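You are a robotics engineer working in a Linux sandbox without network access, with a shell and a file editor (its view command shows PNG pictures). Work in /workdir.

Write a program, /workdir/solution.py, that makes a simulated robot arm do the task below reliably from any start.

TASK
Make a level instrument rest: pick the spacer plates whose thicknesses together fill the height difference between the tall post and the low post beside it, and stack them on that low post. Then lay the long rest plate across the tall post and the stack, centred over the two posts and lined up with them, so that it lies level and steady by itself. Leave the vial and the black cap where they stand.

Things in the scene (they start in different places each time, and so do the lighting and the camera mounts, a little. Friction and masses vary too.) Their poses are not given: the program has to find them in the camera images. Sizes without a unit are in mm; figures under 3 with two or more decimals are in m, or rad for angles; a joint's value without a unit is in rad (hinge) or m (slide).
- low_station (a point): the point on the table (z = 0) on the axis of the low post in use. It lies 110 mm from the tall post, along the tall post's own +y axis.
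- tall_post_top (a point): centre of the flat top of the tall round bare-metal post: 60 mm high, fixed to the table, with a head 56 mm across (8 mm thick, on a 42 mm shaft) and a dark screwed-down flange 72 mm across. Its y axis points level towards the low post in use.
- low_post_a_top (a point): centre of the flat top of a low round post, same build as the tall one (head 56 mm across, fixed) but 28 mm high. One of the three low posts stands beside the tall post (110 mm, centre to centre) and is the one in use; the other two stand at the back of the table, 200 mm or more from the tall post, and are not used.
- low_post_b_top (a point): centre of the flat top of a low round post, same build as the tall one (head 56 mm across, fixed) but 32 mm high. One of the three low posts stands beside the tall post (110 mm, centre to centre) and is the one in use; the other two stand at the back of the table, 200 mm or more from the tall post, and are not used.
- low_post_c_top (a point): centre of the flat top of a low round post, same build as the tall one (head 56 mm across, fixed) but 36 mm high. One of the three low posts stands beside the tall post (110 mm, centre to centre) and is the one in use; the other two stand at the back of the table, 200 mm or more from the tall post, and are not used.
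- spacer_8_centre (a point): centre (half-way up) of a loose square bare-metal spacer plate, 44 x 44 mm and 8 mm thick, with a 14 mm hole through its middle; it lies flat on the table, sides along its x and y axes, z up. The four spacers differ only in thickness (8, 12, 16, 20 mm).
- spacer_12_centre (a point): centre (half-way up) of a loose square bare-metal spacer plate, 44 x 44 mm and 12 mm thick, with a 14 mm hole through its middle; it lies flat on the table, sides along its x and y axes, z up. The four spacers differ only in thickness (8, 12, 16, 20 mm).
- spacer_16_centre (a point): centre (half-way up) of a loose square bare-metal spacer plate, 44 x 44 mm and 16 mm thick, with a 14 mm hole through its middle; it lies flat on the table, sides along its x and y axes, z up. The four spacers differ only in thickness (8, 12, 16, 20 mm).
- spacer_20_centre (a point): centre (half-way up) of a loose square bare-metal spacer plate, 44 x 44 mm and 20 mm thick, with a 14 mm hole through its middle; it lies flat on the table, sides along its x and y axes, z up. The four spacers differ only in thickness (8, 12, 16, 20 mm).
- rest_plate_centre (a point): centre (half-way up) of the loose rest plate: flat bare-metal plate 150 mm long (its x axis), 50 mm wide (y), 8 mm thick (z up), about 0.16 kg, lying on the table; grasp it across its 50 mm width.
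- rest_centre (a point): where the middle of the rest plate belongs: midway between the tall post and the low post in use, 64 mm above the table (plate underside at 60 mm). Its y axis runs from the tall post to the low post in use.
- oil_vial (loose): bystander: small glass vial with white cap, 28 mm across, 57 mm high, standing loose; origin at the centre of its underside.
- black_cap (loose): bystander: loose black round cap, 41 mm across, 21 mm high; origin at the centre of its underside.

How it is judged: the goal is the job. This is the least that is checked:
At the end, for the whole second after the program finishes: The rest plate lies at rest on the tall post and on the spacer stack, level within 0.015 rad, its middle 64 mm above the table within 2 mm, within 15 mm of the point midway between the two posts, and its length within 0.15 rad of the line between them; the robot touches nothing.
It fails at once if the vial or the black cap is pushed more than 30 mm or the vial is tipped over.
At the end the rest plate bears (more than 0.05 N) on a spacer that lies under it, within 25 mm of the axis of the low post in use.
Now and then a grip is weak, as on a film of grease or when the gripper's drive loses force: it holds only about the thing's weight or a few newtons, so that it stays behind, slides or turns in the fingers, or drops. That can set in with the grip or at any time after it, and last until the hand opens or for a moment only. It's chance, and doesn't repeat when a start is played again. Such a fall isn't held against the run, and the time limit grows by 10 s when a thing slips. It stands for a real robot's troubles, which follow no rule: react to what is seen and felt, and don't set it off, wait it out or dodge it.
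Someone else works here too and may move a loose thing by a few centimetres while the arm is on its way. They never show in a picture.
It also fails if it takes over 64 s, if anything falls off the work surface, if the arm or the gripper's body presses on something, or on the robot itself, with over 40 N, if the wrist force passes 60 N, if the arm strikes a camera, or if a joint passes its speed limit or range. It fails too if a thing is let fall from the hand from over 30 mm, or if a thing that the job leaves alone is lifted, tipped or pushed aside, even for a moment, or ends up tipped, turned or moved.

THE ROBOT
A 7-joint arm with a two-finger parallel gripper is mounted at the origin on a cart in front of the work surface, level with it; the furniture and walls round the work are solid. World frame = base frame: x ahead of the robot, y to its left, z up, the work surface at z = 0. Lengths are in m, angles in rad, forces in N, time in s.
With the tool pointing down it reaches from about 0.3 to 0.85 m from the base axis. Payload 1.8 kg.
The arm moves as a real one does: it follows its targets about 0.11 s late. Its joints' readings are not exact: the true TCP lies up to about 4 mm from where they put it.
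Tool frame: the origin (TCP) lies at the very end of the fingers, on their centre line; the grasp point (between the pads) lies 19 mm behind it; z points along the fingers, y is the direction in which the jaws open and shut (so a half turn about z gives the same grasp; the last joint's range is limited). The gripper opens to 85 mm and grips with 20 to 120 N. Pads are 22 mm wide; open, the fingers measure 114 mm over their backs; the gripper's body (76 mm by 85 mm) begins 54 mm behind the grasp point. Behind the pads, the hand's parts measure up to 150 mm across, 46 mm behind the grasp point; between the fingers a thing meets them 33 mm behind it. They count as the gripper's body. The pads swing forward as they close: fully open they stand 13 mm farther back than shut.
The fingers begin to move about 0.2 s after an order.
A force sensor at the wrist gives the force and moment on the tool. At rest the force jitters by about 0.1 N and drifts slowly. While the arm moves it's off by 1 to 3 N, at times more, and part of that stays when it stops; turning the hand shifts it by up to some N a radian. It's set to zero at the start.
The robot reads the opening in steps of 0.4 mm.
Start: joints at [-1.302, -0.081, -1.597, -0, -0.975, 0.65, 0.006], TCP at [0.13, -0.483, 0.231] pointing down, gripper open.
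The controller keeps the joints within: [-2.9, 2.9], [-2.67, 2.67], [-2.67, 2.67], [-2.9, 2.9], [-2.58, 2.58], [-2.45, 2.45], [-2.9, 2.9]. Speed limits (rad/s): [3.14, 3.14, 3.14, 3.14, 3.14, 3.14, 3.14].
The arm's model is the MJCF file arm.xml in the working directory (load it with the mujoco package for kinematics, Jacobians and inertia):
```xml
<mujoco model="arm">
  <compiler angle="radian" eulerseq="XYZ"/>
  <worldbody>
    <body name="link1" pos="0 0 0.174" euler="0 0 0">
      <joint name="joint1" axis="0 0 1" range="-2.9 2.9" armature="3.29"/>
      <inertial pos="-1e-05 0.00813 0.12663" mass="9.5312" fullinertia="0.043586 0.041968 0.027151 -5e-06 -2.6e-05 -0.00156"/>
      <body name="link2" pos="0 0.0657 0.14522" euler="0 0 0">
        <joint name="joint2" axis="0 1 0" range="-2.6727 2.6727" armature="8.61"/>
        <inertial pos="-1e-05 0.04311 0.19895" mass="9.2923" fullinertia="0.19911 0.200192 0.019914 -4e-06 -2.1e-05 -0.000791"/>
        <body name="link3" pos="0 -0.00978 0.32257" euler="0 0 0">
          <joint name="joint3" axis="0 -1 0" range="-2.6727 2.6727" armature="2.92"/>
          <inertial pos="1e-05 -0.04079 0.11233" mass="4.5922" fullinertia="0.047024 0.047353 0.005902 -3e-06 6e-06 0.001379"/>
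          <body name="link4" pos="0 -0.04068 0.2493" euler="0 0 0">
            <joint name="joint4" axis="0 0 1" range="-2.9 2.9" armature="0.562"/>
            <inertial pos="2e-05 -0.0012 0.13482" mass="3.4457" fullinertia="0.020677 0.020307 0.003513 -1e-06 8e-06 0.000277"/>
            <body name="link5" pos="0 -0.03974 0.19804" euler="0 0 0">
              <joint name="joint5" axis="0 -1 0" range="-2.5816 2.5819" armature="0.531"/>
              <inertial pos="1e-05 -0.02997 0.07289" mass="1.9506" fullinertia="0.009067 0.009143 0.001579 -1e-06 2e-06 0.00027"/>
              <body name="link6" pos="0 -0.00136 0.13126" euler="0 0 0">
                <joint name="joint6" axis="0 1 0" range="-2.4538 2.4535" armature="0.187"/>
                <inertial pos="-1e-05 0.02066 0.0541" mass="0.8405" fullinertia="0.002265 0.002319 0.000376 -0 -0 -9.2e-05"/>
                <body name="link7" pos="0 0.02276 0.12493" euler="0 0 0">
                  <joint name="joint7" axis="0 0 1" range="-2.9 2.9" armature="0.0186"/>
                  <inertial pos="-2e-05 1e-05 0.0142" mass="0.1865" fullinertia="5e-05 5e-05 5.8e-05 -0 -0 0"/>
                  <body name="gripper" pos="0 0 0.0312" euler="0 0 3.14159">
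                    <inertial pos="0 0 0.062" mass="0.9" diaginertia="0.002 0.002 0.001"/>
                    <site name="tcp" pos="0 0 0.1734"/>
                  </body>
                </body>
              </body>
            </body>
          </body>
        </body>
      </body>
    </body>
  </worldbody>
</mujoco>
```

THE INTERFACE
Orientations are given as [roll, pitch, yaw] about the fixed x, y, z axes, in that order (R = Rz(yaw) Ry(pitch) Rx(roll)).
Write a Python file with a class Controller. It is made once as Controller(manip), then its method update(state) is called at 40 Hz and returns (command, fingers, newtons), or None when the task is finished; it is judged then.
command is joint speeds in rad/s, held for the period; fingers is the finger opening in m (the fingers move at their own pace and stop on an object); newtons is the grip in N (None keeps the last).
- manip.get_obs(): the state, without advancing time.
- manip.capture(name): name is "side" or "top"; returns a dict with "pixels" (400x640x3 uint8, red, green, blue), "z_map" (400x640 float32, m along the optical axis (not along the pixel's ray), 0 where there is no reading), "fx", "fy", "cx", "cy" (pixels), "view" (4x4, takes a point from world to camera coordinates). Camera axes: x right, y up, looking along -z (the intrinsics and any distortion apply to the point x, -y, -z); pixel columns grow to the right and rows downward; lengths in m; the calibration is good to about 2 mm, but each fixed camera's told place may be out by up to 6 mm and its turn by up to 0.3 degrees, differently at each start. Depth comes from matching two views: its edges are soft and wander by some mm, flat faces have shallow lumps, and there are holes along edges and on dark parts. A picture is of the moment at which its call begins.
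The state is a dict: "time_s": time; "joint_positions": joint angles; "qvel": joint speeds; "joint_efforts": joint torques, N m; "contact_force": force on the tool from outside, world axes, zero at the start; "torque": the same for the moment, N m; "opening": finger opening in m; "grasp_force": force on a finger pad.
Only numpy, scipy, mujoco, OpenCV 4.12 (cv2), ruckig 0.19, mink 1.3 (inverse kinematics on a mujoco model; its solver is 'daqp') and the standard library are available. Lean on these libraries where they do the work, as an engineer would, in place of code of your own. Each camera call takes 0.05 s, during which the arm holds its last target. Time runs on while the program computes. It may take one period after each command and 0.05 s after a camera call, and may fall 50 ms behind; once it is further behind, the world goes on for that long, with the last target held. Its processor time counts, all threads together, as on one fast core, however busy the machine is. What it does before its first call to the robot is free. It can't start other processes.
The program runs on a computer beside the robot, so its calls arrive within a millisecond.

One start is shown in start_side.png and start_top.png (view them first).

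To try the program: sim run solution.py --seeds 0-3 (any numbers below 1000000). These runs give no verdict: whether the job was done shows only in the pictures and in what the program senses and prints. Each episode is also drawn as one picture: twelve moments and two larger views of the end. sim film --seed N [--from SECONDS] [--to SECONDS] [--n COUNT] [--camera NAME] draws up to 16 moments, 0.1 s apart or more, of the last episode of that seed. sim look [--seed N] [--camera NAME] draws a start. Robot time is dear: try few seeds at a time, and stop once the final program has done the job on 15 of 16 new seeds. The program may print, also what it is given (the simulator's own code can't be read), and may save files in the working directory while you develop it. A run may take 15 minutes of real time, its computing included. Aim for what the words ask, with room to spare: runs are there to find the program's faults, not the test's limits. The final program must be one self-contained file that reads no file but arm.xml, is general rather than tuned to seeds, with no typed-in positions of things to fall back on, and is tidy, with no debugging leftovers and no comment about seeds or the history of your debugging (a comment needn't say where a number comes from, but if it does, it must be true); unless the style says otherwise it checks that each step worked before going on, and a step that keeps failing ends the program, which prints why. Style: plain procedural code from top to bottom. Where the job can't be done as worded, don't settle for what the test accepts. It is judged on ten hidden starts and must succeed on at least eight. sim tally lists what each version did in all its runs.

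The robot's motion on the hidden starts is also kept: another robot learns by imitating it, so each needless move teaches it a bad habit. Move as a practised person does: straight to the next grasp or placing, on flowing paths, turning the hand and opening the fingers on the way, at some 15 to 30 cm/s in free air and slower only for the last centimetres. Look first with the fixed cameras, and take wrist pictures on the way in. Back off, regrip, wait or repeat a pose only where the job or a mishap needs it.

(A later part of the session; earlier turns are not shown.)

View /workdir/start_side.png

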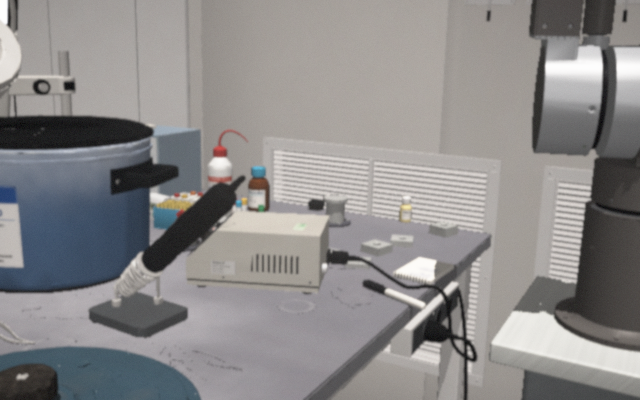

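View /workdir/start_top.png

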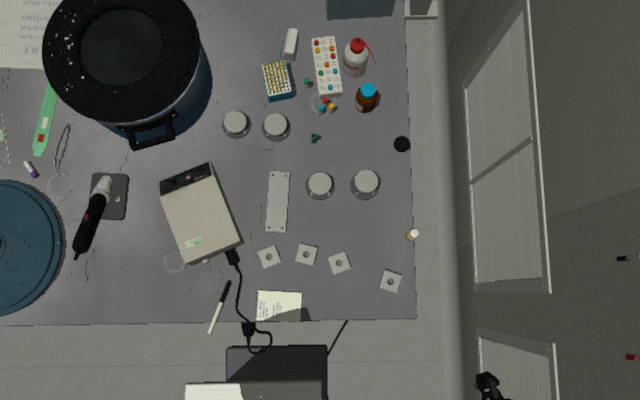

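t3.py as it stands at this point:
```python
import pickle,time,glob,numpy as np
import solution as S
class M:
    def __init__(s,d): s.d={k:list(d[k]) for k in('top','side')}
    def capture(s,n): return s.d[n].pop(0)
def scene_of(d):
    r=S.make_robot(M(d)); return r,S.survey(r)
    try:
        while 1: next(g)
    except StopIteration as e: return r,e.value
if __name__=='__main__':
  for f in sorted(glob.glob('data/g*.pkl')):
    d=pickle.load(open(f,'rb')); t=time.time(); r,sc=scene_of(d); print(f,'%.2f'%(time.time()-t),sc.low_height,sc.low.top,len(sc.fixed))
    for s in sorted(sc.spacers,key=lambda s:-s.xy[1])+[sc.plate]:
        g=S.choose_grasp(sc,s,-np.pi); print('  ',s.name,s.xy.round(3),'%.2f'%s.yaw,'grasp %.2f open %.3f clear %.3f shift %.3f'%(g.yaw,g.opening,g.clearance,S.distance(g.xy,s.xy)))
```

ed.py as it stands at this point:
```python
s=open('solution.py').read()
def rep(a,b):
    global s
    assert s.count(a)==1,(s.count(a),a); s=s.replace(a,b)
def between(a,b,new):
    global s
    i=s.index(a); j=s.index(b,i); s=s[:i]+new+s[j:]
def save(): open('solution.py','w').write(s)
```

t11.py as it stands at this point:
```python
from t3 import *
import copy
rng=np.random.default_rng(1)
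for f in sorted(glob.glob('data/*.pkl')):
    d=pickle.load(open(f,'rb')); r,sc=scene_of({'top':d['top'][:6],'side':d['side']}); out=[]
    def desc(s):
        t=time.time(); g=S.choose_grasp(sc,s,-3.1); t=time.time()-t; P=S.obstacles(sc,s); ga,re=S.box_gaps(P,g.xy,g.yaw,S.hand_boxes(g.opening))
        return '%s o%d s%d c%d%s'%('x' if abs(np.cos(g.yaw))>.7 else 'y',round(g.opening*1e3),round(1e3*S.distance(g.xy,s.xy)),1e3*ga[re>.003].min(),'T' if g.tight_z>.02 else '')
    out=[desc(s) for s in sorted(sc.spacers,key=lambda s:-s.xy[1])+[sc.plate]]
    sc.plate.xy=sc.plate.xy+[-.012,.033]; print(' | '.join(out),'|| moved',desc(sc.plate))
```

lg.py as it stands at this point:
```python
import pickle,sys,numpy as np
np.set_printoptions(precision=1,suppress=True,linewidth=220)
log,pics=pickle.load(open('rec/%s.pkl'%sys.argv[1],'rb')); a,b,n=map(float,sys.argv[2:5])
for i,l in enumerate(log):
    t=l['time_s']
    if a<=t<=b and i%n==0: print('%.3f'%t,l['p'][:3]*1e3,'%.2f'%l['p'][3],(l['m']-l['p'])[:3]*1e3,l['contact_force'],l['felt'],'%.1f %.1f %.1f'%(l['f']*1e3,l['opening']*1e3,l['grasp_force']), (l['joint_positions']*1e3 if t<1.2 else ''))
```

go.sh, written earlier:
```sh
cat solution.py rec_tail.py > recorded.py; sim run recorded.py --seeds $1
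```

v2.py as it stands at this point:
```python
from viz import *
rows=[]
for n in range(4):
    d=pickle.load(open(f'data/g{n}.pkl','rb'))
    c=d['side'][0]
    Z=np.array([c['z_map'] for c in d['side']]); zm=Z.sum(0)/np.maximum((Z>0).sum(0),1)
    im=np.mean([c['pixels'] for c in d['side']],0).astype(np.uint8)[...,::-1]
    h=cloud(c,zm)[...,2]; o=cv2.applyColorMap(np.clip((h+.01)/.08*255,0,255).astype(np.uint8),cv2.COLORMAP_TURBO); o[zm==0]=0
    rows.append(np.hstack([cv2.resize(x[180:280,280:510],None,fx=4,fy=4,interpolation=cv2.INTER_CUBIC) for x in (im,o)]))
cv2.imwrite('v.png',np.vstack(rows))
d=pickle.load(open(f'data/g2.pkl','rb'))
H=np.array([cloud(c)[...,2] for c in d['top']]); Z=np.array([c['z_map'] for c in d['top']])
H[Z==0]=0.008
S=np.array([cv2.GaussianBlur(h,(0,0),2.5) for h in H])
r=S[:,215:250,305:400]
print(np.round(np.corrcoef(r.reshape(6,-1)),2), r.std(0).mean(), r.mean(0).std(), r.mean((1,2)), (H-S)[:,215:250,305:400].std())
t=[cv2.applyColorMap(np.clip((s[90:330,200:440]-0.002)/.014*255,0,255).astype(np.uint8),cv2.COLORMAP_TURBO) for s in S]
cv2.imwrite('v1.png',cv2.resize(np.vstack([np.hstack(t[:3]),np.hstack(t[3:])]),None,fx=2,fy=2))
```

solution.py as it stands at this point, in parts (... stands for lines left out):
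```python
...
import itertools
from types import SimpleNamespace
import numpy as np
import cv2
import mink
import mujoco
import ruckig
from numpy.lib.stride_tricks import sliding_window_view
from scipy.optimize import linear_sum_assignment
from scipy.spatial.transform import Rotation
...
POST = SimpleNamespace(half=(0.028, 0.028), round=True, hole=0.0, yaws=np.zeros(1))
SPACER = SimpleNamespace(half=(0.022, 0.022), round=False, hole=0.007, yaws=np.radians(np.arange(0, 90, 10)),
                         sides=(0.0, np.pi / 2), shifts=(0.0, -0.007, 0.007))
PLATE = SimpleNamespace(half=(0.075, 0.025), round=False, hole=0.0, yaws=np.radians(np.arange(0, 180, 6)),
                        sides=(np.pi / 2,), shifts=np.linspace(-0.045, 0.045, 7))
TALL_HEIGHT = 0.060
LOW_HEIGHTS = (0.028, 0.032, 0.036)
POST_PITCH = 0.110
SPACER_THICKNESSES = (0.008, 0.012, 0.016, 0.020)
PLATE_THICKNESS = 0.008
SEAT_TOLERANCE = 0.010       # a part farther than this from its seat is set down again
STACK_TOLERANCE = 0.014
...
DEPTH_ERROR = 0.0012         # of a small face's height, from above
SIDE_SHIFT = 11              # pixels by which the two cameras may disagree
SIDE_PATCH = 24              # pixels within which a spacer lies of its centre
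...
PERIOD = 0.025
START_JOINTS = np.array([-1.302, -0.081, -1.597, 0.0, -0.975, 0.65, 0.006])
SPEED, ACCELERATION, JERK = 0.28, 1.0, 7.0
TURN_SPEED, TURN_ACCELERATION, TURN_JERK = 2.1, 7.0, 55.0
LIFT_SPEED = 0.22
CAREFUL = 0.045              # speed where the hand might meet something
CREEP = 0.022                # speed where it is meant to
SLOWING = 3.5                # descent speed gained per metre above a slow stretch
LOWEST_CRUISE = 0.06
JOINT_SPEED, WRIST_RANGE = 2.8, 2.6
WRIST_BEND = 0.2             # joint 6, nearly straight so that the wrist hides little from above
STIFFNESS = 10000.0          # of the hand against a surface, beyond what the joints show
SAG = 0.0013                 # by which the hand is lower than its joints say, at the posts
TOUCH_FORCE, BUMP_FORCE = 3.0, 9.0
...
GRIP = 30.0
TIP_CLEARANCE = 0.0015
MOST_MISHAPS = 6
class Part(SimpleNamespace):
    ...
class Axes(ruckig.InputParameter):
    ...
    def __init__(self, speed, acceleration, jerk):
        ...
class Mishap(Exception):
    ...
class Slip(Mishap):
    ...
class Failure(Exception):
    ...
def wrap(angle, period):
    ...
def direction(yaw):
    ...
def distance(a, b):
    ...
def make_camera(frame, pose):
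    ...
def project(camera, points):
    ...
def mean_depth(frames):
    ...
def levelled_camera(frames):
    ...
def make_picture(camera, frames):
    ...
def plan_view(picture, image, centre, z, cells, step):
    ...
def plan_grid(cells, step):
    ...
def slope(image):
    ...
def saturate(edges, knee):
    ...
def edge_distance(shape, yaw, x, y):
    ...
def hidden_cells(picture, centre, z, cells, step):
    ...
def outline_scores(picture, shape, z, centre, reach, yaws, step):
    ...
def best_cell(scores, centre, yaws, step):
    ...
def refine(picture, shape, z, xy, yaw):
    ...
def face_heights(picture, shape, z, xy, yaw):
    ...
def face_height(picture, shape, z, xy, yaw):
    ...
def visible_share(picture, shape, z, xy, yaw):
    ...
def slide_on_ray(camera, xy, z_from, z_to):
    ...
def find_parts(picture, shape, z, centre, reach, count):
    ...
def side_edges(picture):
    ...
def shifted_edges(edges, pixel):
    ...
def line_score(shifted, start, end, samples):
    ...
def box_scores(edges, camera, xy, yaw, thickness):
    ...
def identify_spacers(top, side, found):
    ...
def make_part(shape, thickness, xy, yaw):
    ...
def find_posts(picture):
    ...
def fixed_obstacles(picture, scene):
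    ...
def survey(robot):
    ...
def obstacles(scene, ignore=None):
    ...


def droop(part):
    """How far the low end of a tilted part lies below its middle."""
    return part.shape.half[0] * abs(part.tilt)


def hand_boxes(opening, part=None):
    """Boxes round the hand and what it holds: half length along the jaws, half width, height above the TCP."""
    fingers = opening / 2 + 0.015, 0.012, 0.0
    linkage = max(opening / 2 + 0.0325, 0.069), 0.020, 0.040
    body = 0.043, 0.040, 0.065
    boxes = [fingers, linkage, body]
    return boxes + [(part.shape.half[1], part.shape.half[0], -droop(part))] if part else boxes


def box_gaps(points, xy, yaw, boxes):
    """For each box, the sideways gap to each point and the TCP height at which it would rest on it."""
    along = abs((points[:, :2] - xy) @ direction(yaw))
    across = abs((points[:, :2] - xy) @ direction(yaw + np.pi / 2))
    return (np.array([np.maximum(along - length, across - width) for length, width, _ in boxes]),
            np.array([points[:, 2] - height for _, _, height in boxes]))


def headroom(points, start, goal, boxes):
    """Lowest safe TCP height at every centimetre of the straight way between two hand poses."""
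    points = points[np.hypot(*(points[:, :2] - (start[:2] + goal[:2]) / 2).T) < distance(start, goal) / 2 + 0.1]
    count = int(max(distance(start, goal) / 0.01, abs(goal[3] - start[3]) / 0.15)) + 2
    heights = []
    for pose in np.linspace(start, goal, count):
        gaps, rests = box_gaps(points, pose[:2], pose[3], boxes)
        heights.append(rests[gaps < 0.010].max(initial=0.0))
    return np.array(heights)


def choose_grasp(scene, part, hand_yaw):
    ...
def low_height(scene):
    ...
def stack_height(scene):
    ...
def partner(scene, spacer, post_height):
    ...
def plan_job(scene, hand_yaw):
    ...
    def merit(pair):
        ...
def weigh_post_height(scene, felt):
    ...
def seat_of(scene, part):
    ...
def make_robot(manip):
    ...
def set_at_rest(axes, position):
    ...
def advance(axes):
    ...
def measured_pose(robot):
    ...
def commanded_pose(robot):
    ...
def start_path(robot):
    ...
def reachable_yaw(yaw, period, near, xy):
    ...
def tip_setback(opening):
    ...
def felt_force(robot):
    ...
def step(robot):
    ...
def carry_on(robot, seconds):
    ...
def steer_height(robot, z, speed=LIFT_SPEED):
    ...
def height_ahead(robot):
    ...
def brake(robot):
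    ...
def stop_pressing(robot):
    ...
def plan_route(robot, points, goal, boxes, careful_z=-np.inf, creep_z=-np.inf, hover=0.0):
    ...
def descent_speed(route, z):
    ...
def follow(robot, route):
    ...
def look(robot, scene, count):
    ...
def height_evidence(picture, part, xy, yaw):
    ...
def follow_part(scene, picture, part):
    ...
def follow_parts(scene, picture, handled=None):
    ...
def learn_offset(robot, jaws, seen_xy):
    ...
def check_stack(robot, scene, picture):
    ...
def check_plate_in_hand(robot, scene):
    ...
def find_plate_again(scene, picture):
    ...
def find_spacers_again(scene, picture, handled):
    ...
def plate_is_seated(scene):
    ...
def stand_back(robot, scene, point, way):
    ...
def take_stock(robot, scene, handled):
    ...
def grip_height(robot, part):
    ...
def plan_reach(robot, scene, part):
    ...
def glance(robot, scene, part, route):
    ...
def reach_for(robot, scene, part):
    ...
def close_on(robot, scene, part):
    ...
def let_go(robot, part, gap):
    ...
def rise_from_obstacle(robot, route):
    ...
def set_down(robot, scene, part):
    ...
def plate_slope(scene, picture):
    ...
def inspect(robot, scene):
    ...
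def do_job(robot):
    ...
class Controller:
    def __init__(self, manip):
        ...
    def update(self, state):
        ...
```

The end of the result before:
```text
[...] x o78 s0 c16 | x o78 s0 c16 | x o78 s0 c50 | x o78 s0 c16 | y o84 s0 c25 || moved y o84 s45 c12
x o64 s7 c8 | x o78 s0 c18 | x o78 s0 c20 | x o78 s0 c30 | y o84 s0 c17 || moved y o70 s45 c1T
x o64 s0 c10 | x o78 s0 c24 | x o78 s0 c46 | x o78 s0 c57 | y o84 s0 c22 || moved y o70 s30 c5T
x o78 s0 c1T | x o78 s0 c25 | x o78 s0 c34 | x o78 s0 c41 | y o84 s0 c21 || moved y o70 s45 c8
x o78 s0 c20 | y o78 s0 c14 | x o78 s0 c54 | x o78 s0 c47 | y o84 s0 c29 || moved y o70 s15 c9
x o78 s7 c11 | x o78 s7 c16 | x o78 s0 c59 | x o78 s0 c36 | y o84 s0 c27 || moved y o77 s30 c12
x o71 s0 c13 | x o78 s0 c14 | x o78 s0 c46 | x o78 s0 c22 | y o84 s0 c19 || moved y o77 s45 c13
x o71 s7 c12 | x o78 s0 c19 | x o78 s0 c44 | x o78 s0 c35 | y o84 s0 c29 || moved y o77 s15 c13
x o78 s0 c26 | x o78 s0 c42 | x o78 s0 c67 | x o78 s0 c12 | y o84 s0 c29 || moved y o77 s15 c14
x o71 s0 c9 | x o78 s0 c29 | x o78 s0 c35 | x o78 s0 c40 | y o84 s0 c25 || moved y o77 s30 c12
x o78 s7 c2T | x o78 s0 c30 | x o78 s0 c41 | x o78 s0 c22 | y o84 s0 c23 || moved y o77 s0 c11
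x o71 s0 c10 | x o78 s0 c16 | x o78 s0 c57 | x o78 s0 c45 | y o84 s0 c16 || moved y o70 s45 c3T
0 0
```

```bash
cd /workdir; cat > t12.py <<'E'
from t3 import *
import cv2
F=sorted(glob.glob('data/*.pkl')); ims=[]
for n in (6,14,16,18,20,27):
    d=pickle.load(open(F[n],'rb')); r,sc=scene_of({'top':d['top'][:6],'side':d['side']}); s=max(sc.spacers,key=lambda s:s.xy[1]); gr=S.choose_grasp(sc,s,-3.1)
    im=S.plan_view(sc.top,np.exp(sc.top.shade),gr.xy,.01,300,.0004); im=cv2.cvtColor(im.clip(0,255).astype(np.uint8),cv2.COLOR_GRAY2BGR)
    for q in S.obstacles(sc,s): cv2.circle(im,tuple(((q[:2]-gr.xy)/.0004+300).astype(int).tolist()),2,(0,0,255) if q[2]>.065 else (0,255,255) if q[2]>.04 else (0,255,0),-1)
    for L,W,_ in S.hand_boxes(gr.opening):
        c=[(a*L*S.direction(gr.yaw)+b*W*S.direction(gr.yaw+np.pi/2))/.0004+300 for a,b in((1,1),(1,-1),(-1,-1),(-1,1))]; cv2.polylines(im,[np.array(c,np.int32)],1,(255,0,0))
    ims.append(im)
cv2.imwrite('v.png',np.vstack([np.hstack(ims[:3]),np.hstack(ims[3:])]))
E
python t12.py
```

View /workdir/v.png

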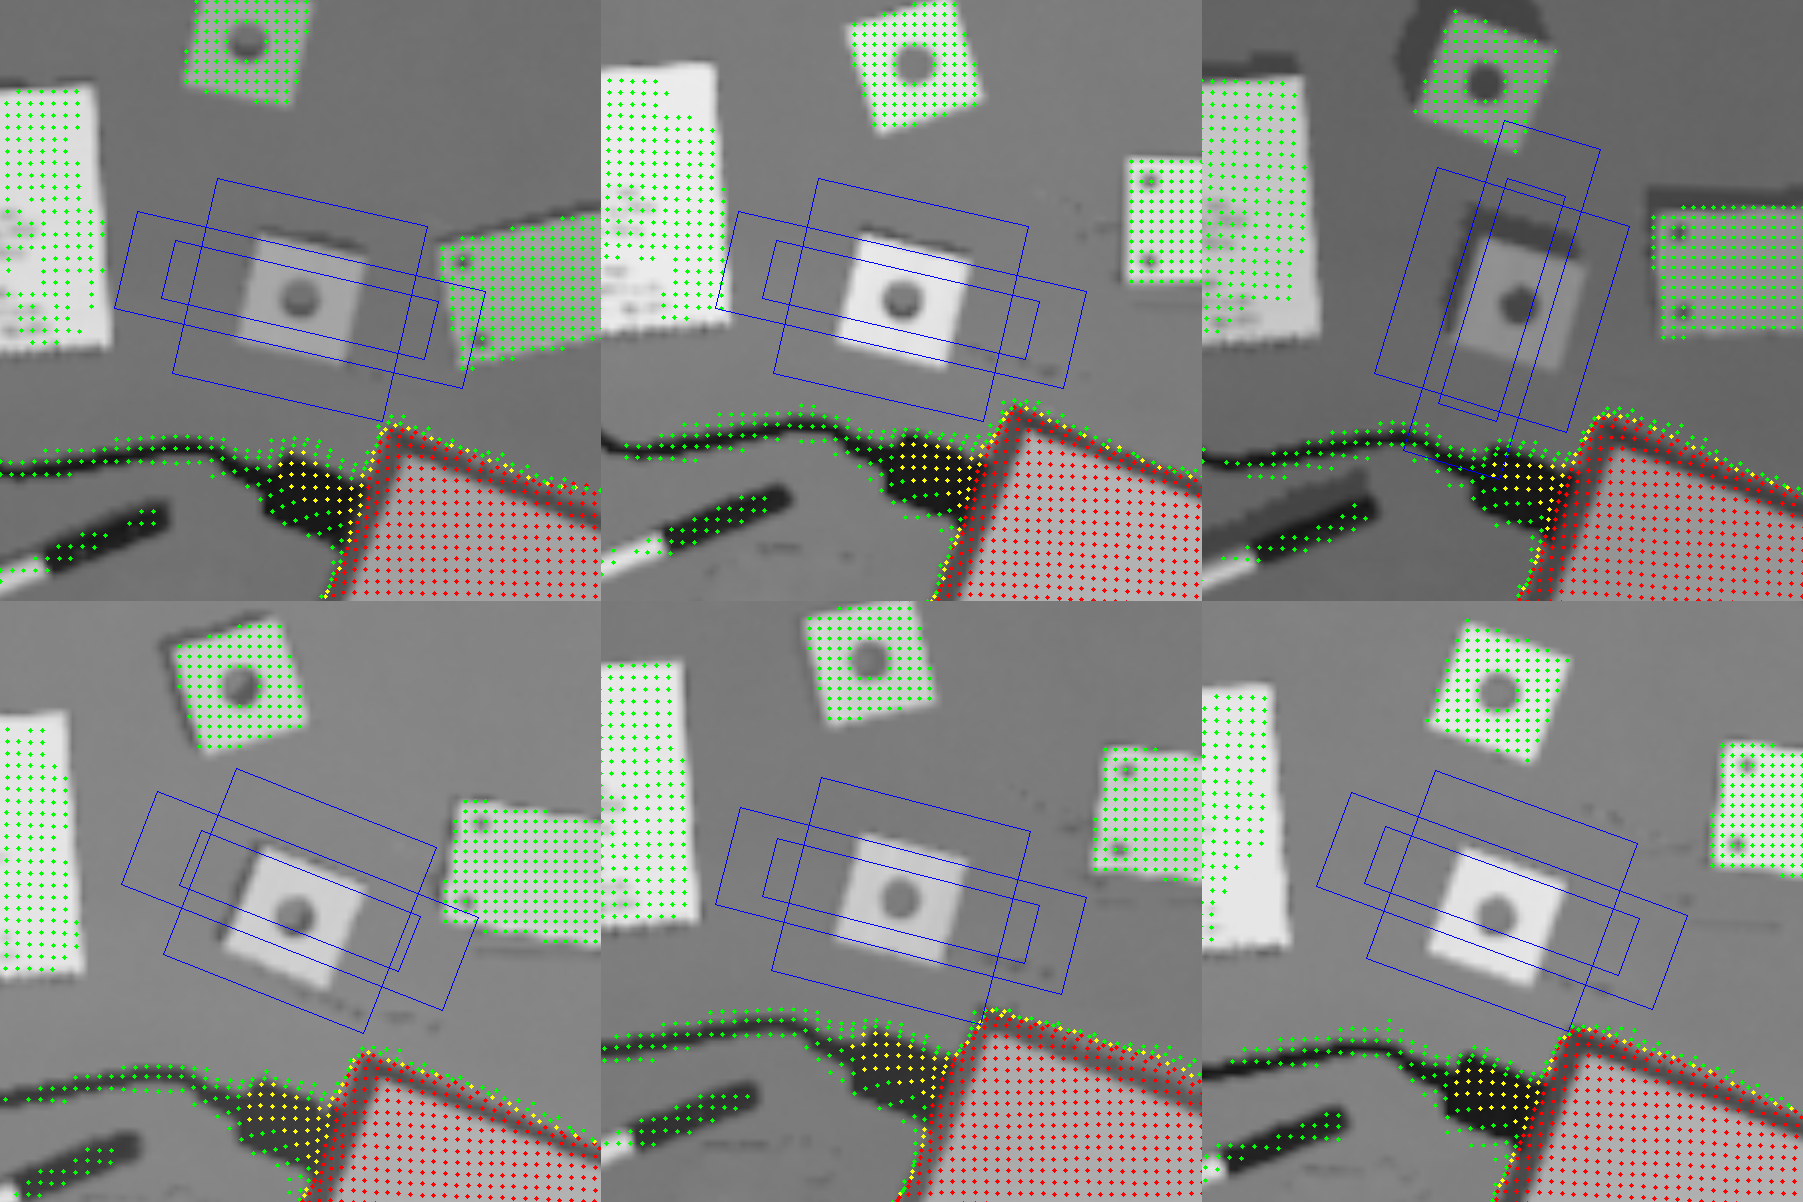

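```bash
cd /workdir; python - <<'E'
from ed import *
between("def hand_boxes","def headroom",'''def hand_boxes(opening, part=None):
    """Boxes round the hand and its load: half length along the jaws, half width, corner radius, height over TCP."""
    fingers = opening / 2 + 0.015, 0.012, 0.0, 0.0
    linkage = max(opening / 2 + 0.0325, 0.069), 0.020, 0.0, 0.040
    body = 0.043, 0.040, 0.025, 0.065
    load = [(part.shape.half[1], part.shape.half[0], 0.0, -droop(part))] if part else []
    return np.array([fingers, linkage, body] + load)


def box_gaps(points, xy, yaw, boxes):
    """For each box, the sideways gap to each point and the TCP height at which it would rest on it."""
    length, width, radius, height = boxes.T[..., None]
    along = abs((points[:, :2] - xy) @ direction(yaw)) - length + radius
    across = abs((points[:, :2] - xy) @ direction(yaw + np.pi / 2)) - width + radius
    gaps = np.where((along > 0) & (across > 0), np.hypot(along, across), np.maximum(along, across)) - radius
    return gaps, points[:, 2] - height


''')
save()
E
python t11.py | cut -c1-22 | tr '\n' ' '; echo; python - <<'E'
from t3 import *
d=pickle.load(open('data/g2.pkl','rb')); r,sc=scene_of(d); S.start_path(r)
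for p in (sc.spacers[0],sc.plate):
    t=time.time(); S.plan_reach(r,sc,p); print(time.time()-t)
E
for s in 3 16; do sh go.sh $s | grep -v drawn; done; sh go.sh 18-21| grep -v drawn
```

```text
x o78 s0 c21 | x o78 s x o78 s0 c25 | x o78 s x o78 s7 c13 | x o78 s x o78 s0 c18 | x o78 s x o78 s0 c19 | x o78 s x o78 s0 c13 | x o78 s x o64 s0 c11 | x o78 s x o78 s0 c15 | x o78 s x o71 s0 c14 | x o78 s x o78 s0 c12 | x o71 s x o64 s0 c11 | x o78 s x o78 s0 c15 | x o78 s x o78 s7 c15 | y o78 s x o78 s0 c29 | x o78 s x o78 s0 c10 | x o78 s x o78 s0 c17 | x o78 s x o64 s0 c7 | x o78 s0 x o78 s0 c17 | x o78 s x o71 s0 c10 | x o78 s x o64 s0 c10 | x o78 s x o78 s7 c11 | x o78 s x o78 s0 c20 | x o71 s x o78 s7 c13 | y o78 s x o78 s0 c13 | x o78 s x o71 s7 c12 | x o78 s x o78 s0 c26 | x o78 s x o71 s0 c9 | x o78 s0 x o78 s7 c12 | x o78 s x o71 s0 c12 | x o78 s 
0.008834362030029297
0.013559818267822266
seed 3: ran (18.06 s, 0.28 s of it while the program computed)
  peaks (forces smoothed over 0.04 s; joint_speed as a share of its limit): {'wrist_N': 12.77, 'joint_speed': 0.79}; upsets: ['rest_plate was moved 25 mm at 2.3 s']
  printed:
    DBG 0.032 [-11.5  -1.1 -13.1] [('20 mm spacer', array([ 0.423, -0.113])), ('8 mm spacer', array([ 0.429, -0.328])), ('rest plate', array([ 0.605, -0.036]))]
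    The rest plate has been moved by 25 mm.
    DBG 20 mm spacer set down 1.2 mm
    DBG stack 0.6034678816795349 [ 0.007 -0.003] -0.0025743235349655197
    DBG 8 mm spacer set down 0.0 mm
    DBG stack 0.5474244356155396 [ 0.001 -0.001] -0.0026038041710853554
    DBG stack 0.6969698071479797 [0.002 0.   ] -0.004398261606693266
    DBG inhand 0.5842006206512451 0.6517241379310346 [0.    0.001]
    DBG rest plate set down -1.0 mm
    DBG plate 0.8671667575836182 0.06730128824710846 -0.013186879 [0.0001 0.0019] 0.018302472862796515
    DBG level -0.006668134 [np.float32(0.06638999), np.float32(0.06712349)]
    The rest is built.
    REC rec/1535267.pkl offset [-6.6 -1.4] table_z 0.0024844590962555483
1 run
seed 16: ran (18.02 s, 0.23 s of it while the program computed)
  peaks (forces smoothed over 0.04 s; joint_speed as a share of its limit): {'wrist_N': 11.95, 'joint_speed': 0.62}; upsets: ['rest_plate was moved 20 mm at 4.7 s']
  printed:
    DBG 0.028 [ -5.9  -6.9 -23.3] [('20 mm spacer', array([ 0.424, -0.305])), ('12 mm spacer', array([ 0.407, -0.226])), ('rest plate', array([ 0.6 , -0.04]))]
    The rest plate has been moved by 21 mm.
    DBG 20 mm spacer set down -0.8 mm
    DBG stack 0.693055272102356 [ 0.002 -0.001] 0.0003657829463481893
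    DBG 12 mm spacer set down 0.7 mm
    DBG stack 0.9188870191574097 [-0.001  0.   ] -0.00045709818601608054
    DBG inhand 0.3692447543144226 0.43624161073825507 [-0.001  0.003]
    DBG rest plate set down -0.5 mm
    DBG plate 0.9189208149909973 0.06912587583065033 0.008284154 [-0.0012  0.0021] 0.009636908055013826
    DBG level 0.016720593 [np.float32(0.0684476), np.float32(0.06660833)]
    The rest is built.
    REC rec/1583063.pkl offset [-1.1 -3.3] table_z 0.002581660873266469
1 run
seed 18: ran (18.17 s, 0.24 s of it while the program computed)
  peaks (forces smoothed over 0.04 s; joint_speed as a share of its limit): {'wrist_N': 9.52, 'joint_speed': 0.61}; upsets: ['rest_plate was moved 35 mm at 5.0 s']
  printed:
    DBG 0.028 [ -2.6 -23.6 -47.8] [('20 mm spacer', array([ 0.43 , -0.334])), ('12 mm spacer', array([ 0.439, -0.031])), ('rest plate', array([ 0.594, -0.038]))]
    The rest plate has been moved by 35 mm.
    DBG 20 mm spacer set down 0.6 mm
    DBG stack 0.8306901454925537 [0.008 0.003] -0.003543097108602525
    DBG 12 mm spacer set down -0.5 mm
    DBG stack 0.7593690156936646 [0.002 0.001] -0.0026896087825298287
    DBG inhand 0.38829463720321655 0.43666666666666665 [-0.001  0.003]
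    DBG rest plate set down 4.1 mm
    DBG plate 0.8306018710136414 0.06748426705598831 -0.02088017 [0.0021 0.003 ] 0.01172126477398483
    DBG level -0.009176338 [np.float32(0.06773914), np.float32(0.068748534)]
    The rest is built.
    REC rec/1414379.pkl offset [-6.3 -1.6] table_z 0.0024417172261870877
seed 19: ran (18.47 s, 0.3 s of it while the program computed)
  peaks (forces smoothed over 0.04 s; joint_speed as a share of its limit): {'wrist_N': 12.25, 'joint_speed': 0.66}
  printed:
    DBG 0.032 [ -5.6  -1.4 -16.7] [('20 mm spacer', array([ 0.413, -0.313])), ('8 mm spacer', array([ 0.441, -0.017])), ('rest plate', array([ 0.581, -0.036]))]
    DBG 20 mm spacer set down -0.5 mm
    DBG stack 0.7729253768920898 [0.007 0.003] -0.0006246562600135813
    DBG 12 mm spacer set down -0.0 mm
    DBG stack 0.5272333025932312 [0.    0.002] -0.00027394428849220054
    DBG stack 0.7836692333221436 [0.001 0.002] -0.00016754254698753135
    DBG inhand 0.34187230467796326 0.39473684210526316 [0.    0.008]
    DBG rest plate set down 0.3 mm
    DBG plate 0.8114903569221497 0.06918129324913025 0.011180001 [0.0018 0.003 ] 0.02362655281055792
    DBG level -0.0030665235 [np.float32(0.06788914), np.float32(0.06822646)]
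    The rest is built.
    REC rec/1495010.pkl offset [-5.1 -6. ] table_z 0.002455058143690311
seed 20: ran (23.34 s, 0.54 s of it while the program computed)
  peaks (forces smoothed over 0.04 s; joint_speed as a share of its limit): {'wrist_N': 13.55, 'joint_speed': 0.8}; upsets: ['rest_plate was moved 26 mm at 2.3 s']
  printed:
    DBG 0.036 [-51.  -21.1  -8.5] [('16 mm spacer', array([ 0.432, -0.134])), ('8 mm spacer', array([ 0.363, -0.314])), ('rest plate', array([ 0.582, -0.049]))]
    The rest plate has been moved by 26 mm.
    DBG 16 mm spacer set down 0.9 mm
    DBG stack 0.9120371341705322 [ 0.005 -0.001] 0.00145842242240906
    At 9.1 s the 8 mm spacer fell from the fingers.
    DBG plate 0.9610869884490967 0.00633396627381444 0.036233474 [-0.022   0.2167] -1.4860806399609006
    DBG 8 mm spacer set down 0.8 mm
    DBG stack 0.6369850039482117 [0.    0.001] 0.00021844595670700295
    DBG inhand 0.4804740846157074 0.5 [ 0.    -0.001]
    DBG rest plate set down 0.1 mm
    DBG plate 0.8317566514015198 0.06689321994781494 0.048797496 [-0.0018  0.0019] -0.004296105017714824
    DBG level -0.0061950902 [np.float32(0.06709623), np.float32(0.06777769)]
    The rest is built.
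    REC rec/1719407.pkl offset [-4.7  0.5] table_z 0.0023975684064481625
seed 21: ran (18.4 s, 0.33 s of it while the program computed)
  peaks (forces smoothed over 0.04 s; joint_speed as a share of its limit): {'wrist_N': 13.61, 'joint_speed': 0.79}
  printed:
    DBG 0.032 [ -4.   -2.7 -21.3] [('20 mm spacer', array([ 0.406, -0.222])), ('8 mm spacer', array([ 0.409, -0.129])), ('rest plate', array([ 0.593, -0.049]))]
    DBG 20 mm spacer set down 2.2 mm
    DBG stack 0.8219112753868103 [0.001 0.002] -0.005284129500389104
    DBG 8 mm spacer set down -3.6 mm
    DBG stack 0.5629562139511108 [ 0.    -0.003] -0.006480877697467802
    DBG inhand 0.33925944566726685 0.3708609271523179 [0.002 0.001]
    DBG rest plate set down -1.5 mm
    DBG plate 0.8513715863227844 0.06736645847558975 -0.03471598 [ 0.0001 -0.003 ] 0.012307454580899213
    DBG level 0.009456277 [np.float32(0.069166586), np.float32(0.068126395)]
    The rest is built.
    REC rec/1829383.pkl offset [-0.2 -1.3] table_z 0.0022996395226150494
4 run
```

```bash
cd /workdir; python lg.py 1829383 3.7 6.3 2; python lg.py 1829383 9.7 10.7 2; python lg.py 1414379 14.0 15.3 3; python lg.py 1719407 8.4 9.2 1; sim film --seed 21 --from 17.5 --to 18.3 --n 1 --camera side
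```

```text
3.700 [ 406.1 -221.9   -5.9] -2.91 [ 0.1  0.1 -3.5] [-1.5  1.6 12. ] [-1.1  0.8 11.3] 32.0 78.2 5.9 
3.750 [ 406.1 -221.9   -2.9] -2.91 [ 0.1  0.1 -6.4] [-1.3  1.6 12.9] [-0.6  0.7 11.9] 32.0 78.2 6.5 
3.800 [ 406.1 -221.9   -0.3] -2.91 [ 0.   0.1 -9. ] [0.7 0.1 7.2] [ 1.2 -0.8  5.9] 32.0 78.2 3.7 
3.850 [ 406.1 -221.9    1.3] -2.91 [ -1.1   0.8 -10.3] [ 0.9 -0.7 -0.4] [ 1.1 -1.3 -1.6] 32.0 78.2 0.0 
3.900 [ 406.1 -221.9    1.7] -2.91 [-4.4  2.6 -9.8] [-1.   0.4 -1.3] [-0.7 -0.1 -2.2] 32.0 75.5 0.0 
3.950 [ 406.1 -221.9    1.7] -2.91 [-4.6  2.7 -7.4] [-1.2  0.8 -0.2] [-0.7  0.2 -0.9] 32.0 68.9 0.0 
4.000 [ 406.1 -221.9    1.7] -2.91 [-2.5  1.5 -4.6] [0.1 0.3 0.7] [ 0.6 -0.3  0.1] 32.0 61.6 0.0 
4.050 [ 406.1 -221.9    1.7] -2.91 [-0.8  0.6 -2.7] [ 0.1 -0.1  0.4] [ 0.4 -0.5 -0.2] 32.0 54.3 0.0 
4.100 [ 406.1 -221.9    1.7] -2.91 [-0.5  0.5 -1.9] [0.3 0.  0.1] [ 0.5 -0.3 -0.4] 32.0 47.0 0.0 
4.150 [ 406.1 -221.9    1.7] -2.91 [-0.5  0.2 -1.2] [ 0.1 -0.1 -0.6] [ 0.3 -0.3 -1.2] 32.0 43.5 32.4 
4.200 [ 406.1 -221.9    2.2] -2.91 [-0.3  0.4 -1.7] [ 0.8  0.2 -1.2] [ 0.8  0.  -1.5] 32.0 43.5 32.4 
4.250 [ 406.1 -221.9    4. ] -2.91 [-1.1  0.7 -3.7] [-0.1  0.3 -1.4] [-0.1  0.2 -1.3] 32.0 43.5 32.4 
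4.300 [ 406.1 -221.9    7.9] -2.91 [-1.2  0.7 -7.4] [ 0.3 -0.2 -1.6] [ 0.2 -0.3 -1.3] 32.0 43.5 32.4 
4.350 [ 406.3 -221.8   14.2] -2.92 [ -1.6   0.9 -12.6] [ 0.1  0.5 -1.6] [ 0.   0.3 -1. ] 32.0 43.5 32.4 
4.400 [ 407.3 -221.7   22.3] -2.92 [ -3.    0.9 -17.9] [-0.2 -0.1 -2.3] [-0.3 -0.3 -1.4] 32.0 43.5 32.4 
4.450 [ 410.1 -221.3   31.2] -2.92 [ -6.1   0.7 -21.9] [-0.3 -0.1 -1.9] [-0.3 -0.2 -0.8] 32.0 43.5 32.5 
4.500 [ 415.2 -220.5   40. ] -2.93 [-10.6  -0.4 -23.4] [ 0.5 -0.3 -1.9] [ 0.5 -0.4 -0.6] 32.0 43.9 13.3 
4.550 [ 422.9 -219.3   48. ] -2.95 [-15.9  -2.3 -22.3] [-0.8 -0.6 -1.2] [-0.7 -0.5  0.1] 32.0 43.9 9.4 
4.600 [ 433.1 -217.7   54.1] -2.97 [-21.5  -3.8 -19. ] [-1.   0.2 -1.2] [-0.7  0.3  0. ] 32.0 43.1 37.7 
4.650 [ 445.3 -215.8   57.9] -3.00 [-27.1  -5.1 -13.1] [-2.5  1.1 -1.9] [-2.   0.9 -0.6] 32.0 43.1 37.7 
4.700 [ 458.8 -213.8   59.6] -3.03 [-30.4  -6.8  -5.3] [-2.   0.6 -0.6] [-1.3  0.4  0.6] 32.0 43.1 37.7 
4.750 [ 472.6 -211.6   60. ] -3.05 [-31.6  -8.1   0.9] [ 0.1 -0.4  0.4] [ 0.7 -0.6  1.4] 32.0 43.1 37.7 
4.800 [ 486.4 -209.5   60. ] -3.08 [-32.7  -8.4   4.1] [ 0.5 -1.1  0.5] [ 1.  -1.1  1.2] 32.0 43.1 37.7 
4.850 [ 500.3 -207.4   60. ] -3.11 [-33.5  -8.2   4.9] [ 0.4 -0.2 -0.5] [ 0.7 -0.1  0.2] 32.0 43.1 37.7 
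4.900 [ 514.1 -205.2   60. ] -3.14 [-34.4  -7.7   4.5] [-0.3  0.8 -0.9] [-0.   0.7 -0.2] 32.0 43.1 37.7 
4.950 [ 527.9 -203.1   60. ] -3.17 [-35.1  -7.4   3.7] [-0.2  0.5 -1.2] [ 0.2  0.3 -0.5] 32.0 43.1 37.7 
5.000 [ 541.8 -201.    60. ] -3.20 [-35.5  -7.2   3.2] [-0.  -0.1 -0.5] [ 0.3 -0.4  0.2] 32.0 43.1 37.7 
5.050 [ 555.6 -198.9   60. ] -3.23 [-35.7  -7.1   2.9] [ 0.2  0.8 -0.9] [ 0.4  0.5 -0.2] 32.0 43.1 37.7 
5.100 [ 569.5 -196.7   60. ] -3.26 [-35.7  -7.1   2.8] [ 0.5  1.1 -0.8] [ 0.6  0.7 -0.1] 32.0 43.1 37.7 
5.150 [ 583.3 -194.6   60. ] -3.29 [-35.7  -7.1   2.7] [ 0.6  1.1 -1. ] [ 0.6  0.5 -0.2] 32.0 43.1 37.7 
5.200 [ 596.6 -192.5   60. ] -3.32 [-35.3  -6.9   2.5] [ 0.5 -0.1 -1.9] [ 0.3 -0.6 -1. ] 32.0 43.1 37.7 
5.250 [ 608.6 -190.7   60. ] -3.34 [-33.5  -6.7   2.4] [-0.5  0.5 -2.2] [-0.6  0.1 -1.1] 32.0 43.1 37.7 
5.300 [ 618.4 -189.2   60. ] -3.36 [-29.7  -6.1   2.2] [ 0.7 -0.5 -2.2] [ 0.6 -0.8 -0.8] 32.0 43.1 37.7 
5.350 [ 625.8 -188.1   60. ] -3.38 [-24.2  -5.2   1.8] [ 1.6 -0.2 -0.7] [ 1.3 -0.4  0.7] 32.0 43.1 37.7 
5.400 [ 630.6 -187.3   59.5] -3.39 [-17.9  -4.1   1.8] [ 0.9  0.9 -0. ] [0.5 0.6 1.1] 32.0 43.1 37.7 
5.450 [ 633.1 -186.9   57.7] -3.39 [-11.7  -2.9   3. ] [ 1.3  1.  -0.5] [0.6 0.5 0.4] 32.0 43.1 37.7 
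5.500 [ 633.9 -186.8   54.3] -3.39 [-6.1 -2.   5.8] [ 0.8  0.9 -1.1] [ 0.   0.3 -0.2] 32.0 43.1 37.7 
5.550 [ 634.  -186.8   49.9] -3.39 [-2.  -1.5  9.2] [ 0.6  0.4 -0.7] [-0.1 -0.2  0.2] 32.0 43.1 37.7 
5.600 [ 634.  -186.8   45.5] -3.39 [-0.2 -1.2 11.7] [ 2.1 -0.4 -0.5] [ 1.2 -0.8  0.3] 32.0 43.1 37.7 
5.650 [ 634.  -186.8   42. ] -3.39 [-1.9 -0.4 12.1] [-1.7  1.2 -1. ] [-2.5  0.6 -0.2] 32.0 43.1 37.7 
5.700 [ 634.  -186.8   39.8] -3.39 [-0.3 -0.9 11. ] [ 0.6  0.1 -1.4] [-0.1 -0.4 -0.5] 32.0 43.1 37.7 
5.750 [ 634.  -186.8   38.5] -3.39 [ 1.3 -1.4  9.5] [ 1.1 -0.2 -1.1] [ 0.3 -0.6 -0.1] 32.0 43.1 37.7 
5.800 [ 634.  -186.8   37.3] -3.39 [ 1.4 -1.2  7.5] [ 1.2 -0.6 -1.2] [ 0.4 -0.8 -0.2] 32.0 43.1 37.7 
5.850 [ 634.  -186.8   36.2] -3.39 [ 0.2 -0.7  5.5] [ 0.2 -0.4 -1.7] [-0.5 -0.4 -0.6] 32.0 43.1 37.7 
5.900 [ 634.  -186.8   35.1] -3.39 [-0.5 -0.4  4.4] [-0.1 -0.1 -1.9] [-0.7 -0.2 -0.6] 32.0 43.1 37.7 
5.950 [ 634.  -186.8   34. ] -3.39 [-0.2 -0.3  4.2] [-0.1 -0.1 -1.1] [-0.5 -0.1  0.1] 32.0 43.1 37.7 
6.000 [ 634.  -186.8   32.9] -3.39 [ 0.2 -0.3  4.3] [ 0.1 -0.2 -1. ] [-0.3 -0.2  0.2] 32.0 43.1 37.7 
6.050 [ 634.  -186.8   31.8] -3.39 [ 0.4 -0.3  4.3] [-0.  -0.3 -1.1] [-0.4 -0.2  0.1] 32.0 43.1 37.7 
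6.100 [ 634.  -186.8   35.5] -3.39 [ 0.5 -0.1 -0.1] [-0.4  1.1  9. ] [-0.6  1.   9.9] 78.0 43.1 38.9 
6.200 [ 634.  -186.8   35.5] -3.39 [ 0.5 -0.2 -0.1] [-0.9  0.4  6.2] [-0.9  0.2  6.8] 78.0 43.1 38.5 
6.250 [ 634.  -186.8   35.5] -3.39 [ 0.5 -0.1 -0.1] [-0.9  0.3  7.5] [-0.8  0.2  7.8] 78.0 43.1 38.7 
6.300 [ 634.  -186.8   35.5] -3.39 [ 0.7 -0.2 -0.3] [-0.5 -0.5  0.4] [-0.3 -0.6  0.5] 78.0 45.4 0.0 
9.700 [ 622.2 -185.1   79.3] -3.36 [-31.5   4.9  -5.2] [ 2.1  0.5 -0.7] [ 1.4  0.1 -0.4] 32.0 42.4 30.5 
9.750 [ 628.2 -186.7   79.2] -3.38 [-25.7   3.2  -5.6] [ 0.9  0.  -0.6] [ 0.1 -0.3 -0.2] 32.0 42.4 30.5 
9.800 [ 631.8 -187.7   78.1] -3.39 [-19.4   1.4  -5.4] [ 0.9  0.2 -0.8] [ 0.1 -0.1 -0.4] 32.0 42.4 30.5 
9.850 [ 633.3 -188.1   75.6] -3.39 [-13.5  -0.3  -3.6] [ 1.7 -0.4 -1. ] [ 0.7 -0.5 -0.5] 32.0 42.4 30.5 
9.900 [ 633.6 -188.2   72. ] -3.39 [-8.7 -1.6 -0.9] [ 1.6 -0.3 -1. ] [ 0.5 -0.4 -0.3] 32.0 42.4 30.5 
9.950 [ 633.6 -188.2   68.4] -3.39 [-5.5 -2.5  1.4] [ 1.7 -0.7 -0.5] [ 0.5 -0.7  0.1] 32.0 42.4 30.5 
10.000 [ 633.6 -188.2   65.4] -3.39 [-5.5 -2.2  2.3] [ 1.5 -0.6 -0.8] [ 0.2 -0.5 -0.1] 32.0 42.4 30.5 
10.050 [ 633.6 -188.2   63.6] -3.39 [-6.5 -1.2  2.3] [-1.7  0.9 -1.2] [-2.8  0.9 -0.5] 32.0 42.4 30.5 
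10.100 [ 633.6 -188.2   62.3] -3.39 [-3.1 -1.4  3.3] [ 1.1 -0.1 -0.5] [ 0.1 -0.1  0.3] 32.0 42.4 30.5 
10.150 [ 633.6 -188.2   61.1] -3.39 [-0.6 -1.5  4.6] [ 0.3 -0.5  0.1] [-0.5 -0.4  0.8] 32.0 42.4 30.5 
10.200 [ 633.6 -188.2   60. ] -3.39 [ 0.3 -1.3  4.6] [ 0.9 -0.6 -0.2] [ 0.1 -0.5  0.4] 32.0 42.4 30.5 
10.250 [ 633.6 -188.2   58.9] -3.39 [-0.5 -0.6  3.8] [-0.2 -0.2 -0.7] [-0.9 -0.1 -0.1] 32.0 42.4 30.5 
10.300 [ 633.6 -188.2   57.8] -3.39 [-0.9 -0.2  3.5] [ 0.1  0.3 -1.1] [-0.4  0.4 -0.4] 32.0 42.4 30.5 
10.350 [ 633.6 -188.2   56.7] -3.39 [-0.4 -0.1  3.9] [ 0.3 -0.  -0.4] [-0.2  0.1  0.2] 32.0 42.4 30.5 
10.400 [ 633.6 -188.2   55.6] -3.39 [ 0.2 -0.1  4.2] [ 0.4  0.  -0.3] [-0.   0.1  0.3] 32.0 42.4 30.5 
10.450 [ 633.6 -188.2   54.5] -3.39 [ 0.2 -0.   4.1] [ 0.4 -0.  -0.5] [-0.1  0.   0. ] 32.0 42.4 30.5 
10.500 [ 633.6 -188.2   53.4] -3.39 [-0.   0.1  3.8] [ 0.  -0.5 -0.8] [-0.3 -0.4 -0.3] 32.0 42.4 30.5 
10.550 [ 633.6 -188.2   51.9] -3.39 [-0.2  0.2  3.8] [ 0.4 -0.3 -0.6] [ 0.1 -0.1  0. ] 32.0 42.4 30.5 
10.600 [ 633.6 -188.2   50.3] -3.39 [-0.3  0.2  4. ] [ 0.3  0.1 -0.6] [-0.   0.2  0. ] 32.0 42.4 30.5 
10.650 [ 633.6 -188.2   49.5] -3.39 [-0.2  0.2  3.6] [ 0.4  0.1 -0.1] [0.  0.1 0.4] 32.0 42.4 30.5 
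10.700 [ 633.6 -188.2   52.7] -3.39 [-0.2  0.2  0.1] [-1.6  1.   6.8] [-1.7  0.9  7. ] 78.0 42.4 31.3 
14.067 [ 609.9 -128.    90.3] -0.88 [ 1.2 41.  -5.7] [ 0.9 -1.6 -0.4] [ 0.5 -1.4  0.2] 38.0 48.9 31.3 
14.142 [ 608.7 -148.9   90.3] -0.77 [ 1.5 40.7 -1. ] [-0.6 -1.1 -0.3] [-0.9 -0.5  0.2] 38.0 48.9 31.3 
14.217 [ 607.6 -169.9   90.3] -0.66 [ 2.  40.7 -0.1] [ 1.  -1.4 -1. ] [ 0.5 -0.5 -0.3] 38.0 48.9 31.3 
14.292 [ 606.5 -190.5   90.3] -0.55 [ 0.9 40.6 -1.1] [-0.3 -1.1 -1.7] [-0.6 -0.1 -0.7] 38.0 48.9 31.3 
14.367 [ 605.4 -208.9   90.3] -0.44 [ 0.7 38.1 -1.6] [-0.1 -1.2 -1. ] [-0.4 -0.2  0. ] 38.0 48.9 31.3 
14.442 [ 604.3 -222.2   90.3] -0.34 [ 1.  31.1 -1.6] [ 0.2 -1.6 -0.9] [-0.1 -0.6  0.2] 38.0 48.9 31.3 
14.517 [ 603.1 -230.    89.8] -0.29 [ 0.9 21.2 -1.4] [ 1.2 -2.8 -0.6] [ 0.7 -1.4  0.4] 38.0 48.9 31.3 
14.592 [ 602.  -232.7   86.5] -0.27 [ 0.7 11.7  1.5] [ 0.8 -1.9 -1.3] [ 0.2 -0.3 -0.3] 38.0 48.9 31.3 
14.667 [ 601.8 -233.    80.1] -0.26 [-0.1  5.5  6.9] [ 1.4 -1.9 -1.9] [ 0.8 -0.3 -0.8] 38.0 48.9 31.3 
14.742 [ 601.8 -233.    73.6] -0.26 [-1.3  3.9 11.3] [-1.  -0.9 -2. ] [-1.3  0.6 -0.6] 38.0 48.9 31.3 
14.817 [ 601.8 -233.    69.7] -0.26 [ 2.3  2.7 11.5] [ 1.7 -0.9 -0.8] [1.1 0.5 0.4] 38.0 48.9 31.3 
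14.892 [ 601.8 -233.    67.7] -0.26 [1.4 2.9 6.4] [ 1.3 -0.8 -2.2] [ 0.4  0.4 -0.9] 38.0 48.9 31.3 
14.967 [ 601.8 -233.    66.1] -0.26 [-0.9  3.1  2.5] [ 0.5 -0.8 -2.6] [-0.3  0.3 -0.9] 38.0 48.9 31.3 
15.042 [ 601.8 -233.    64.4] -0.26 [-0.4  2.2  2.4] [ 0.7 -1.  -1.9] [-0.1 -0.  -0.1] 38.0 48.9 31.3 
15.117 [ 601.8 -233.    62.8] -0.26 [0.8 1.2 3.5] [ 1.1 -0.8 -0.7] [0.3 0.1 0.9] 38.0 49.7 9.5 
15.242 [ 601.8 -233.    66. ] -0.26 [0.8 1.  0.2] [-0.5  0.8  8.8] [-1.   1.4  9.9] 84.0 47.0 29.9 
8.400 [ 358.5 -313.8    1.8] -3.54 [ 0.9 -0.9  1.9] [ 0.6  0.2 -0.3] [-0.2  0.  -0.1] 32.0 78.2 0.0 
8.425 [ 358.5 -313.8    1.8] -3.54 [ 0.7 -0.8  1.8] [ 0.4  0.3 -0.5] [-0.3  0.1 -0.2] 32.0 78.2 0.0 
8.450 [ 358.5 -313.8    1.8] -3.54 [ 0.8 -0.8  1.8] [ 0.7  0.1 -0.4] [-0.1 -0.1 -0.1] 32.0 78.2 0.0 
8.475 [ 358.5 -313.8    1.8] -3.54 [ 0.9 -1.   1.9] [ 0.8  0.1 -0.3] [ 0.  -0.1 -0. ] 32.0 75.5 0.0 
8.500 [ 358.5 -313.8    1.8] -3.54 [ 1.1 -1.2  2. ] [ 1.  -0.2 -0.1] [ 0.2 -0.3  0.1] 32.0 72.4 0.0 
8.525 [ 358.5 -313.8    1.8] -3.54 [ 1.1 -1.3  2. ] [ 1.2 -0.2 -0.1] [ 0.4 -0.3  0.1] 32.0 68.9 0.0 
8.550 [ 358.5 -313.8    1.8] -3.54 [ 0.9 -1.1  1.8] [ 0.9 -0.1 -0.2] [ 0.  -0.2  0. ] 32.0 65.4 0.0 
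8.575 [ 358.5 -313.8    1.8] -3.54 [ 0.7 -0.9  1.5] [ 0.7  0.  -0.5] [-0.1 -0.1 -0.2] 32.0 61.6 0.0 
8.600 [ 358.5 -313.8    1.8] -3.54 [ 0.5 -0.7  1.3] [ 0.8  0.1 -0.3] [ 0.   0.  -0.1] 32.0 58.1 0.0 
8.625 [ 358.5 -313.8    1.8] -3.54 [ 0.3 -0.6  1.1] [ 0.8  0.1 -0.3] [-0.  0. -0.] 32.0 54.3 0.0 
8.650 [ 358.5 -313.8    1.8] -3.54 [ 0.1 -0.4  0.9] [ 0.7  0.1 -0.4] [-0.1  0.  -0.1] 32.0 50.4 0.0 
8.675 [ 358.5 -313.8    1.8] -3.54 [-0.1 -0.3  0.7] [ 0.8 -0.  -0.4] [ 0.  -0.1 -0.1] 32.0 47.0 0.0 
8.700 [ 358.5 -313.8    1.8] -3.54 [-0.  -0.3  0.6] [ 0.4  0.1 26.3] [-0.4 -0.  26.5] 32.0 43.1 24.4 
8.725 [ 358.5 -313.8    1.8] -3.54 [ 0.1 -0.6  1.1] [-0.3  0.5  0.2] [-0.9  0.4  0.3] 32.0 42.7 30.7 
8.750 [ 358.5 -313.8    1.9] -3.54 [ 0.6 -1.   1. ] [ 1.8 -1.2 -0.1] [ 1.  -1.2  0. ] 32.0 42.7 30.6 
8.775 [ 358.5 -313.8    2.3] -3.54 [ 0.5 -0.8  0.3] [ 0.5  0.  10.5] [-0.2  0.1 10.5] 32.0 42.7 31.9 
8.800 [ 358.5 -313.8    2.9] -3.54 [ 0.5 -0.8 -0.3] [ 1.7 -0.4 -0.2] [ 0.9 -0.3 -0.3] 32.0 42.7 30.6 
8.825 [ 358.5 -313.8    4.1] -3.54 [ 0.1 -0.6 -1.4] [0.1 0.1 4.8] [-0.6  0.1  4.7] 32.0 42.7 31.2 
8.850 [ 358.5 -313.8    5.7] -3.54 [ 0.1 -0.6 -3.1] [ 0.9 -0.2  1.6] [ 0.1 -0.2  1.3] 32.0 42.7 30.8 
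8.875 [ 358.5 -313.8    8. ] -3.54 [ 0.1 -0.6 -5.4] [ 0.8 -0.1  3.1] [ 0.  -0.1  2.7] 32.0 42.7 31.0 
8.900 [ 358.5 -313.8   10.9] -3.54 [ 0.1 -0.6 -8.3] [ 0.8 -0.3  2.7] [ 0.1 -0.2  2.1] 32.0 42.7 31.0 
8.925 [ 358.6 -313.7   14.4] -3.54 [ -0.   -0.7 -11.8] [ 1.2 -0.6  1.8] [ 0.4 -0.5  1.1] 32.0 42.7 30.9 
8.950 [ 359.  -313.5   18.5] -3.54 [ -0.5  -0.6 -15.9] [ 2.6 -1.5 -0.6] [ 1.6 -1.3 -1.2] 32.0 43.1 26.3 
8.975 [ 359.7 -313.1   23.1] -3.54 [ -2.6   0.2 -20.4] [ 2.3 -1.3 -1.1] [ 1.2 -0.9 -1.5] 32.0 43.5 8.9 
9.000 [ 360.8 -312.5   28.1] -3.54 [ -6.    1.6 -25. ] [ 1.2 -0.2 -1.9] [ 0.1  0.2 -2.2] 32.0 43.9 3.6 
9.025 [ 362.4 -311.6   33.3] -3.54 [-10.    2.8 -29. ] [-0.6  1.7 -2.5] [-1.5  1.9 -2.6] 32.0 43.9 2.6 
9.050 [ 364.7 -310.4   38.6] -3.53 [-13.7   2.8 -31.9] [-0.4  1.7 -3.1] [-1.2  1.8 -3.1] 32.0 43.9 1.1 
9.075 [ 367.6 -308.9   44. ] -3.53 [-16.8   1.4 -33.6] [-0.3  1.8 -2.5] [-1.   1.7 -2.4] 32.0 41.6 0.0 
9.100 [ 371.1 -307.    49.4] -3.52 [-19.5  -1.1 -34.1] [-0.3  0.4 -1.6] [-0.9  0.2 -1.3] 78.0 37.7 0.0 
9.125 [ 375.1 -304.9   54.6] -3.51 [-21.9  -4.1 -33.8] [-0.1 -1.2 -1.7] [-0.7 -1.2 -1.3] 78.0 33.9 0.0 
9.150 [ 379.6 -302.6   59.5] -3.51 [-24.   -6.6 -33. ] [-0.5 -1.4 -0.5] [-0.9 -1.3 -0. ] 78.0 32.3 0.0 
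9.175 [ 384.3 -300.4   64.1] -3.50 [-25.9  -8.4 -31.9] [-0.6 -0.8 -0.8] [-1.  -0.6 -0.3] 78.0 32.0 0.0 
9.200 [ 389.2 -298.3   68.1] -3.50 [-27.7  -9.5 -30.3] [0.6 0.  0.4] [0.2 0.2 0.8] 78.0 32.0 0.0 
picture: /workdir/pics/part_1_21.png
```

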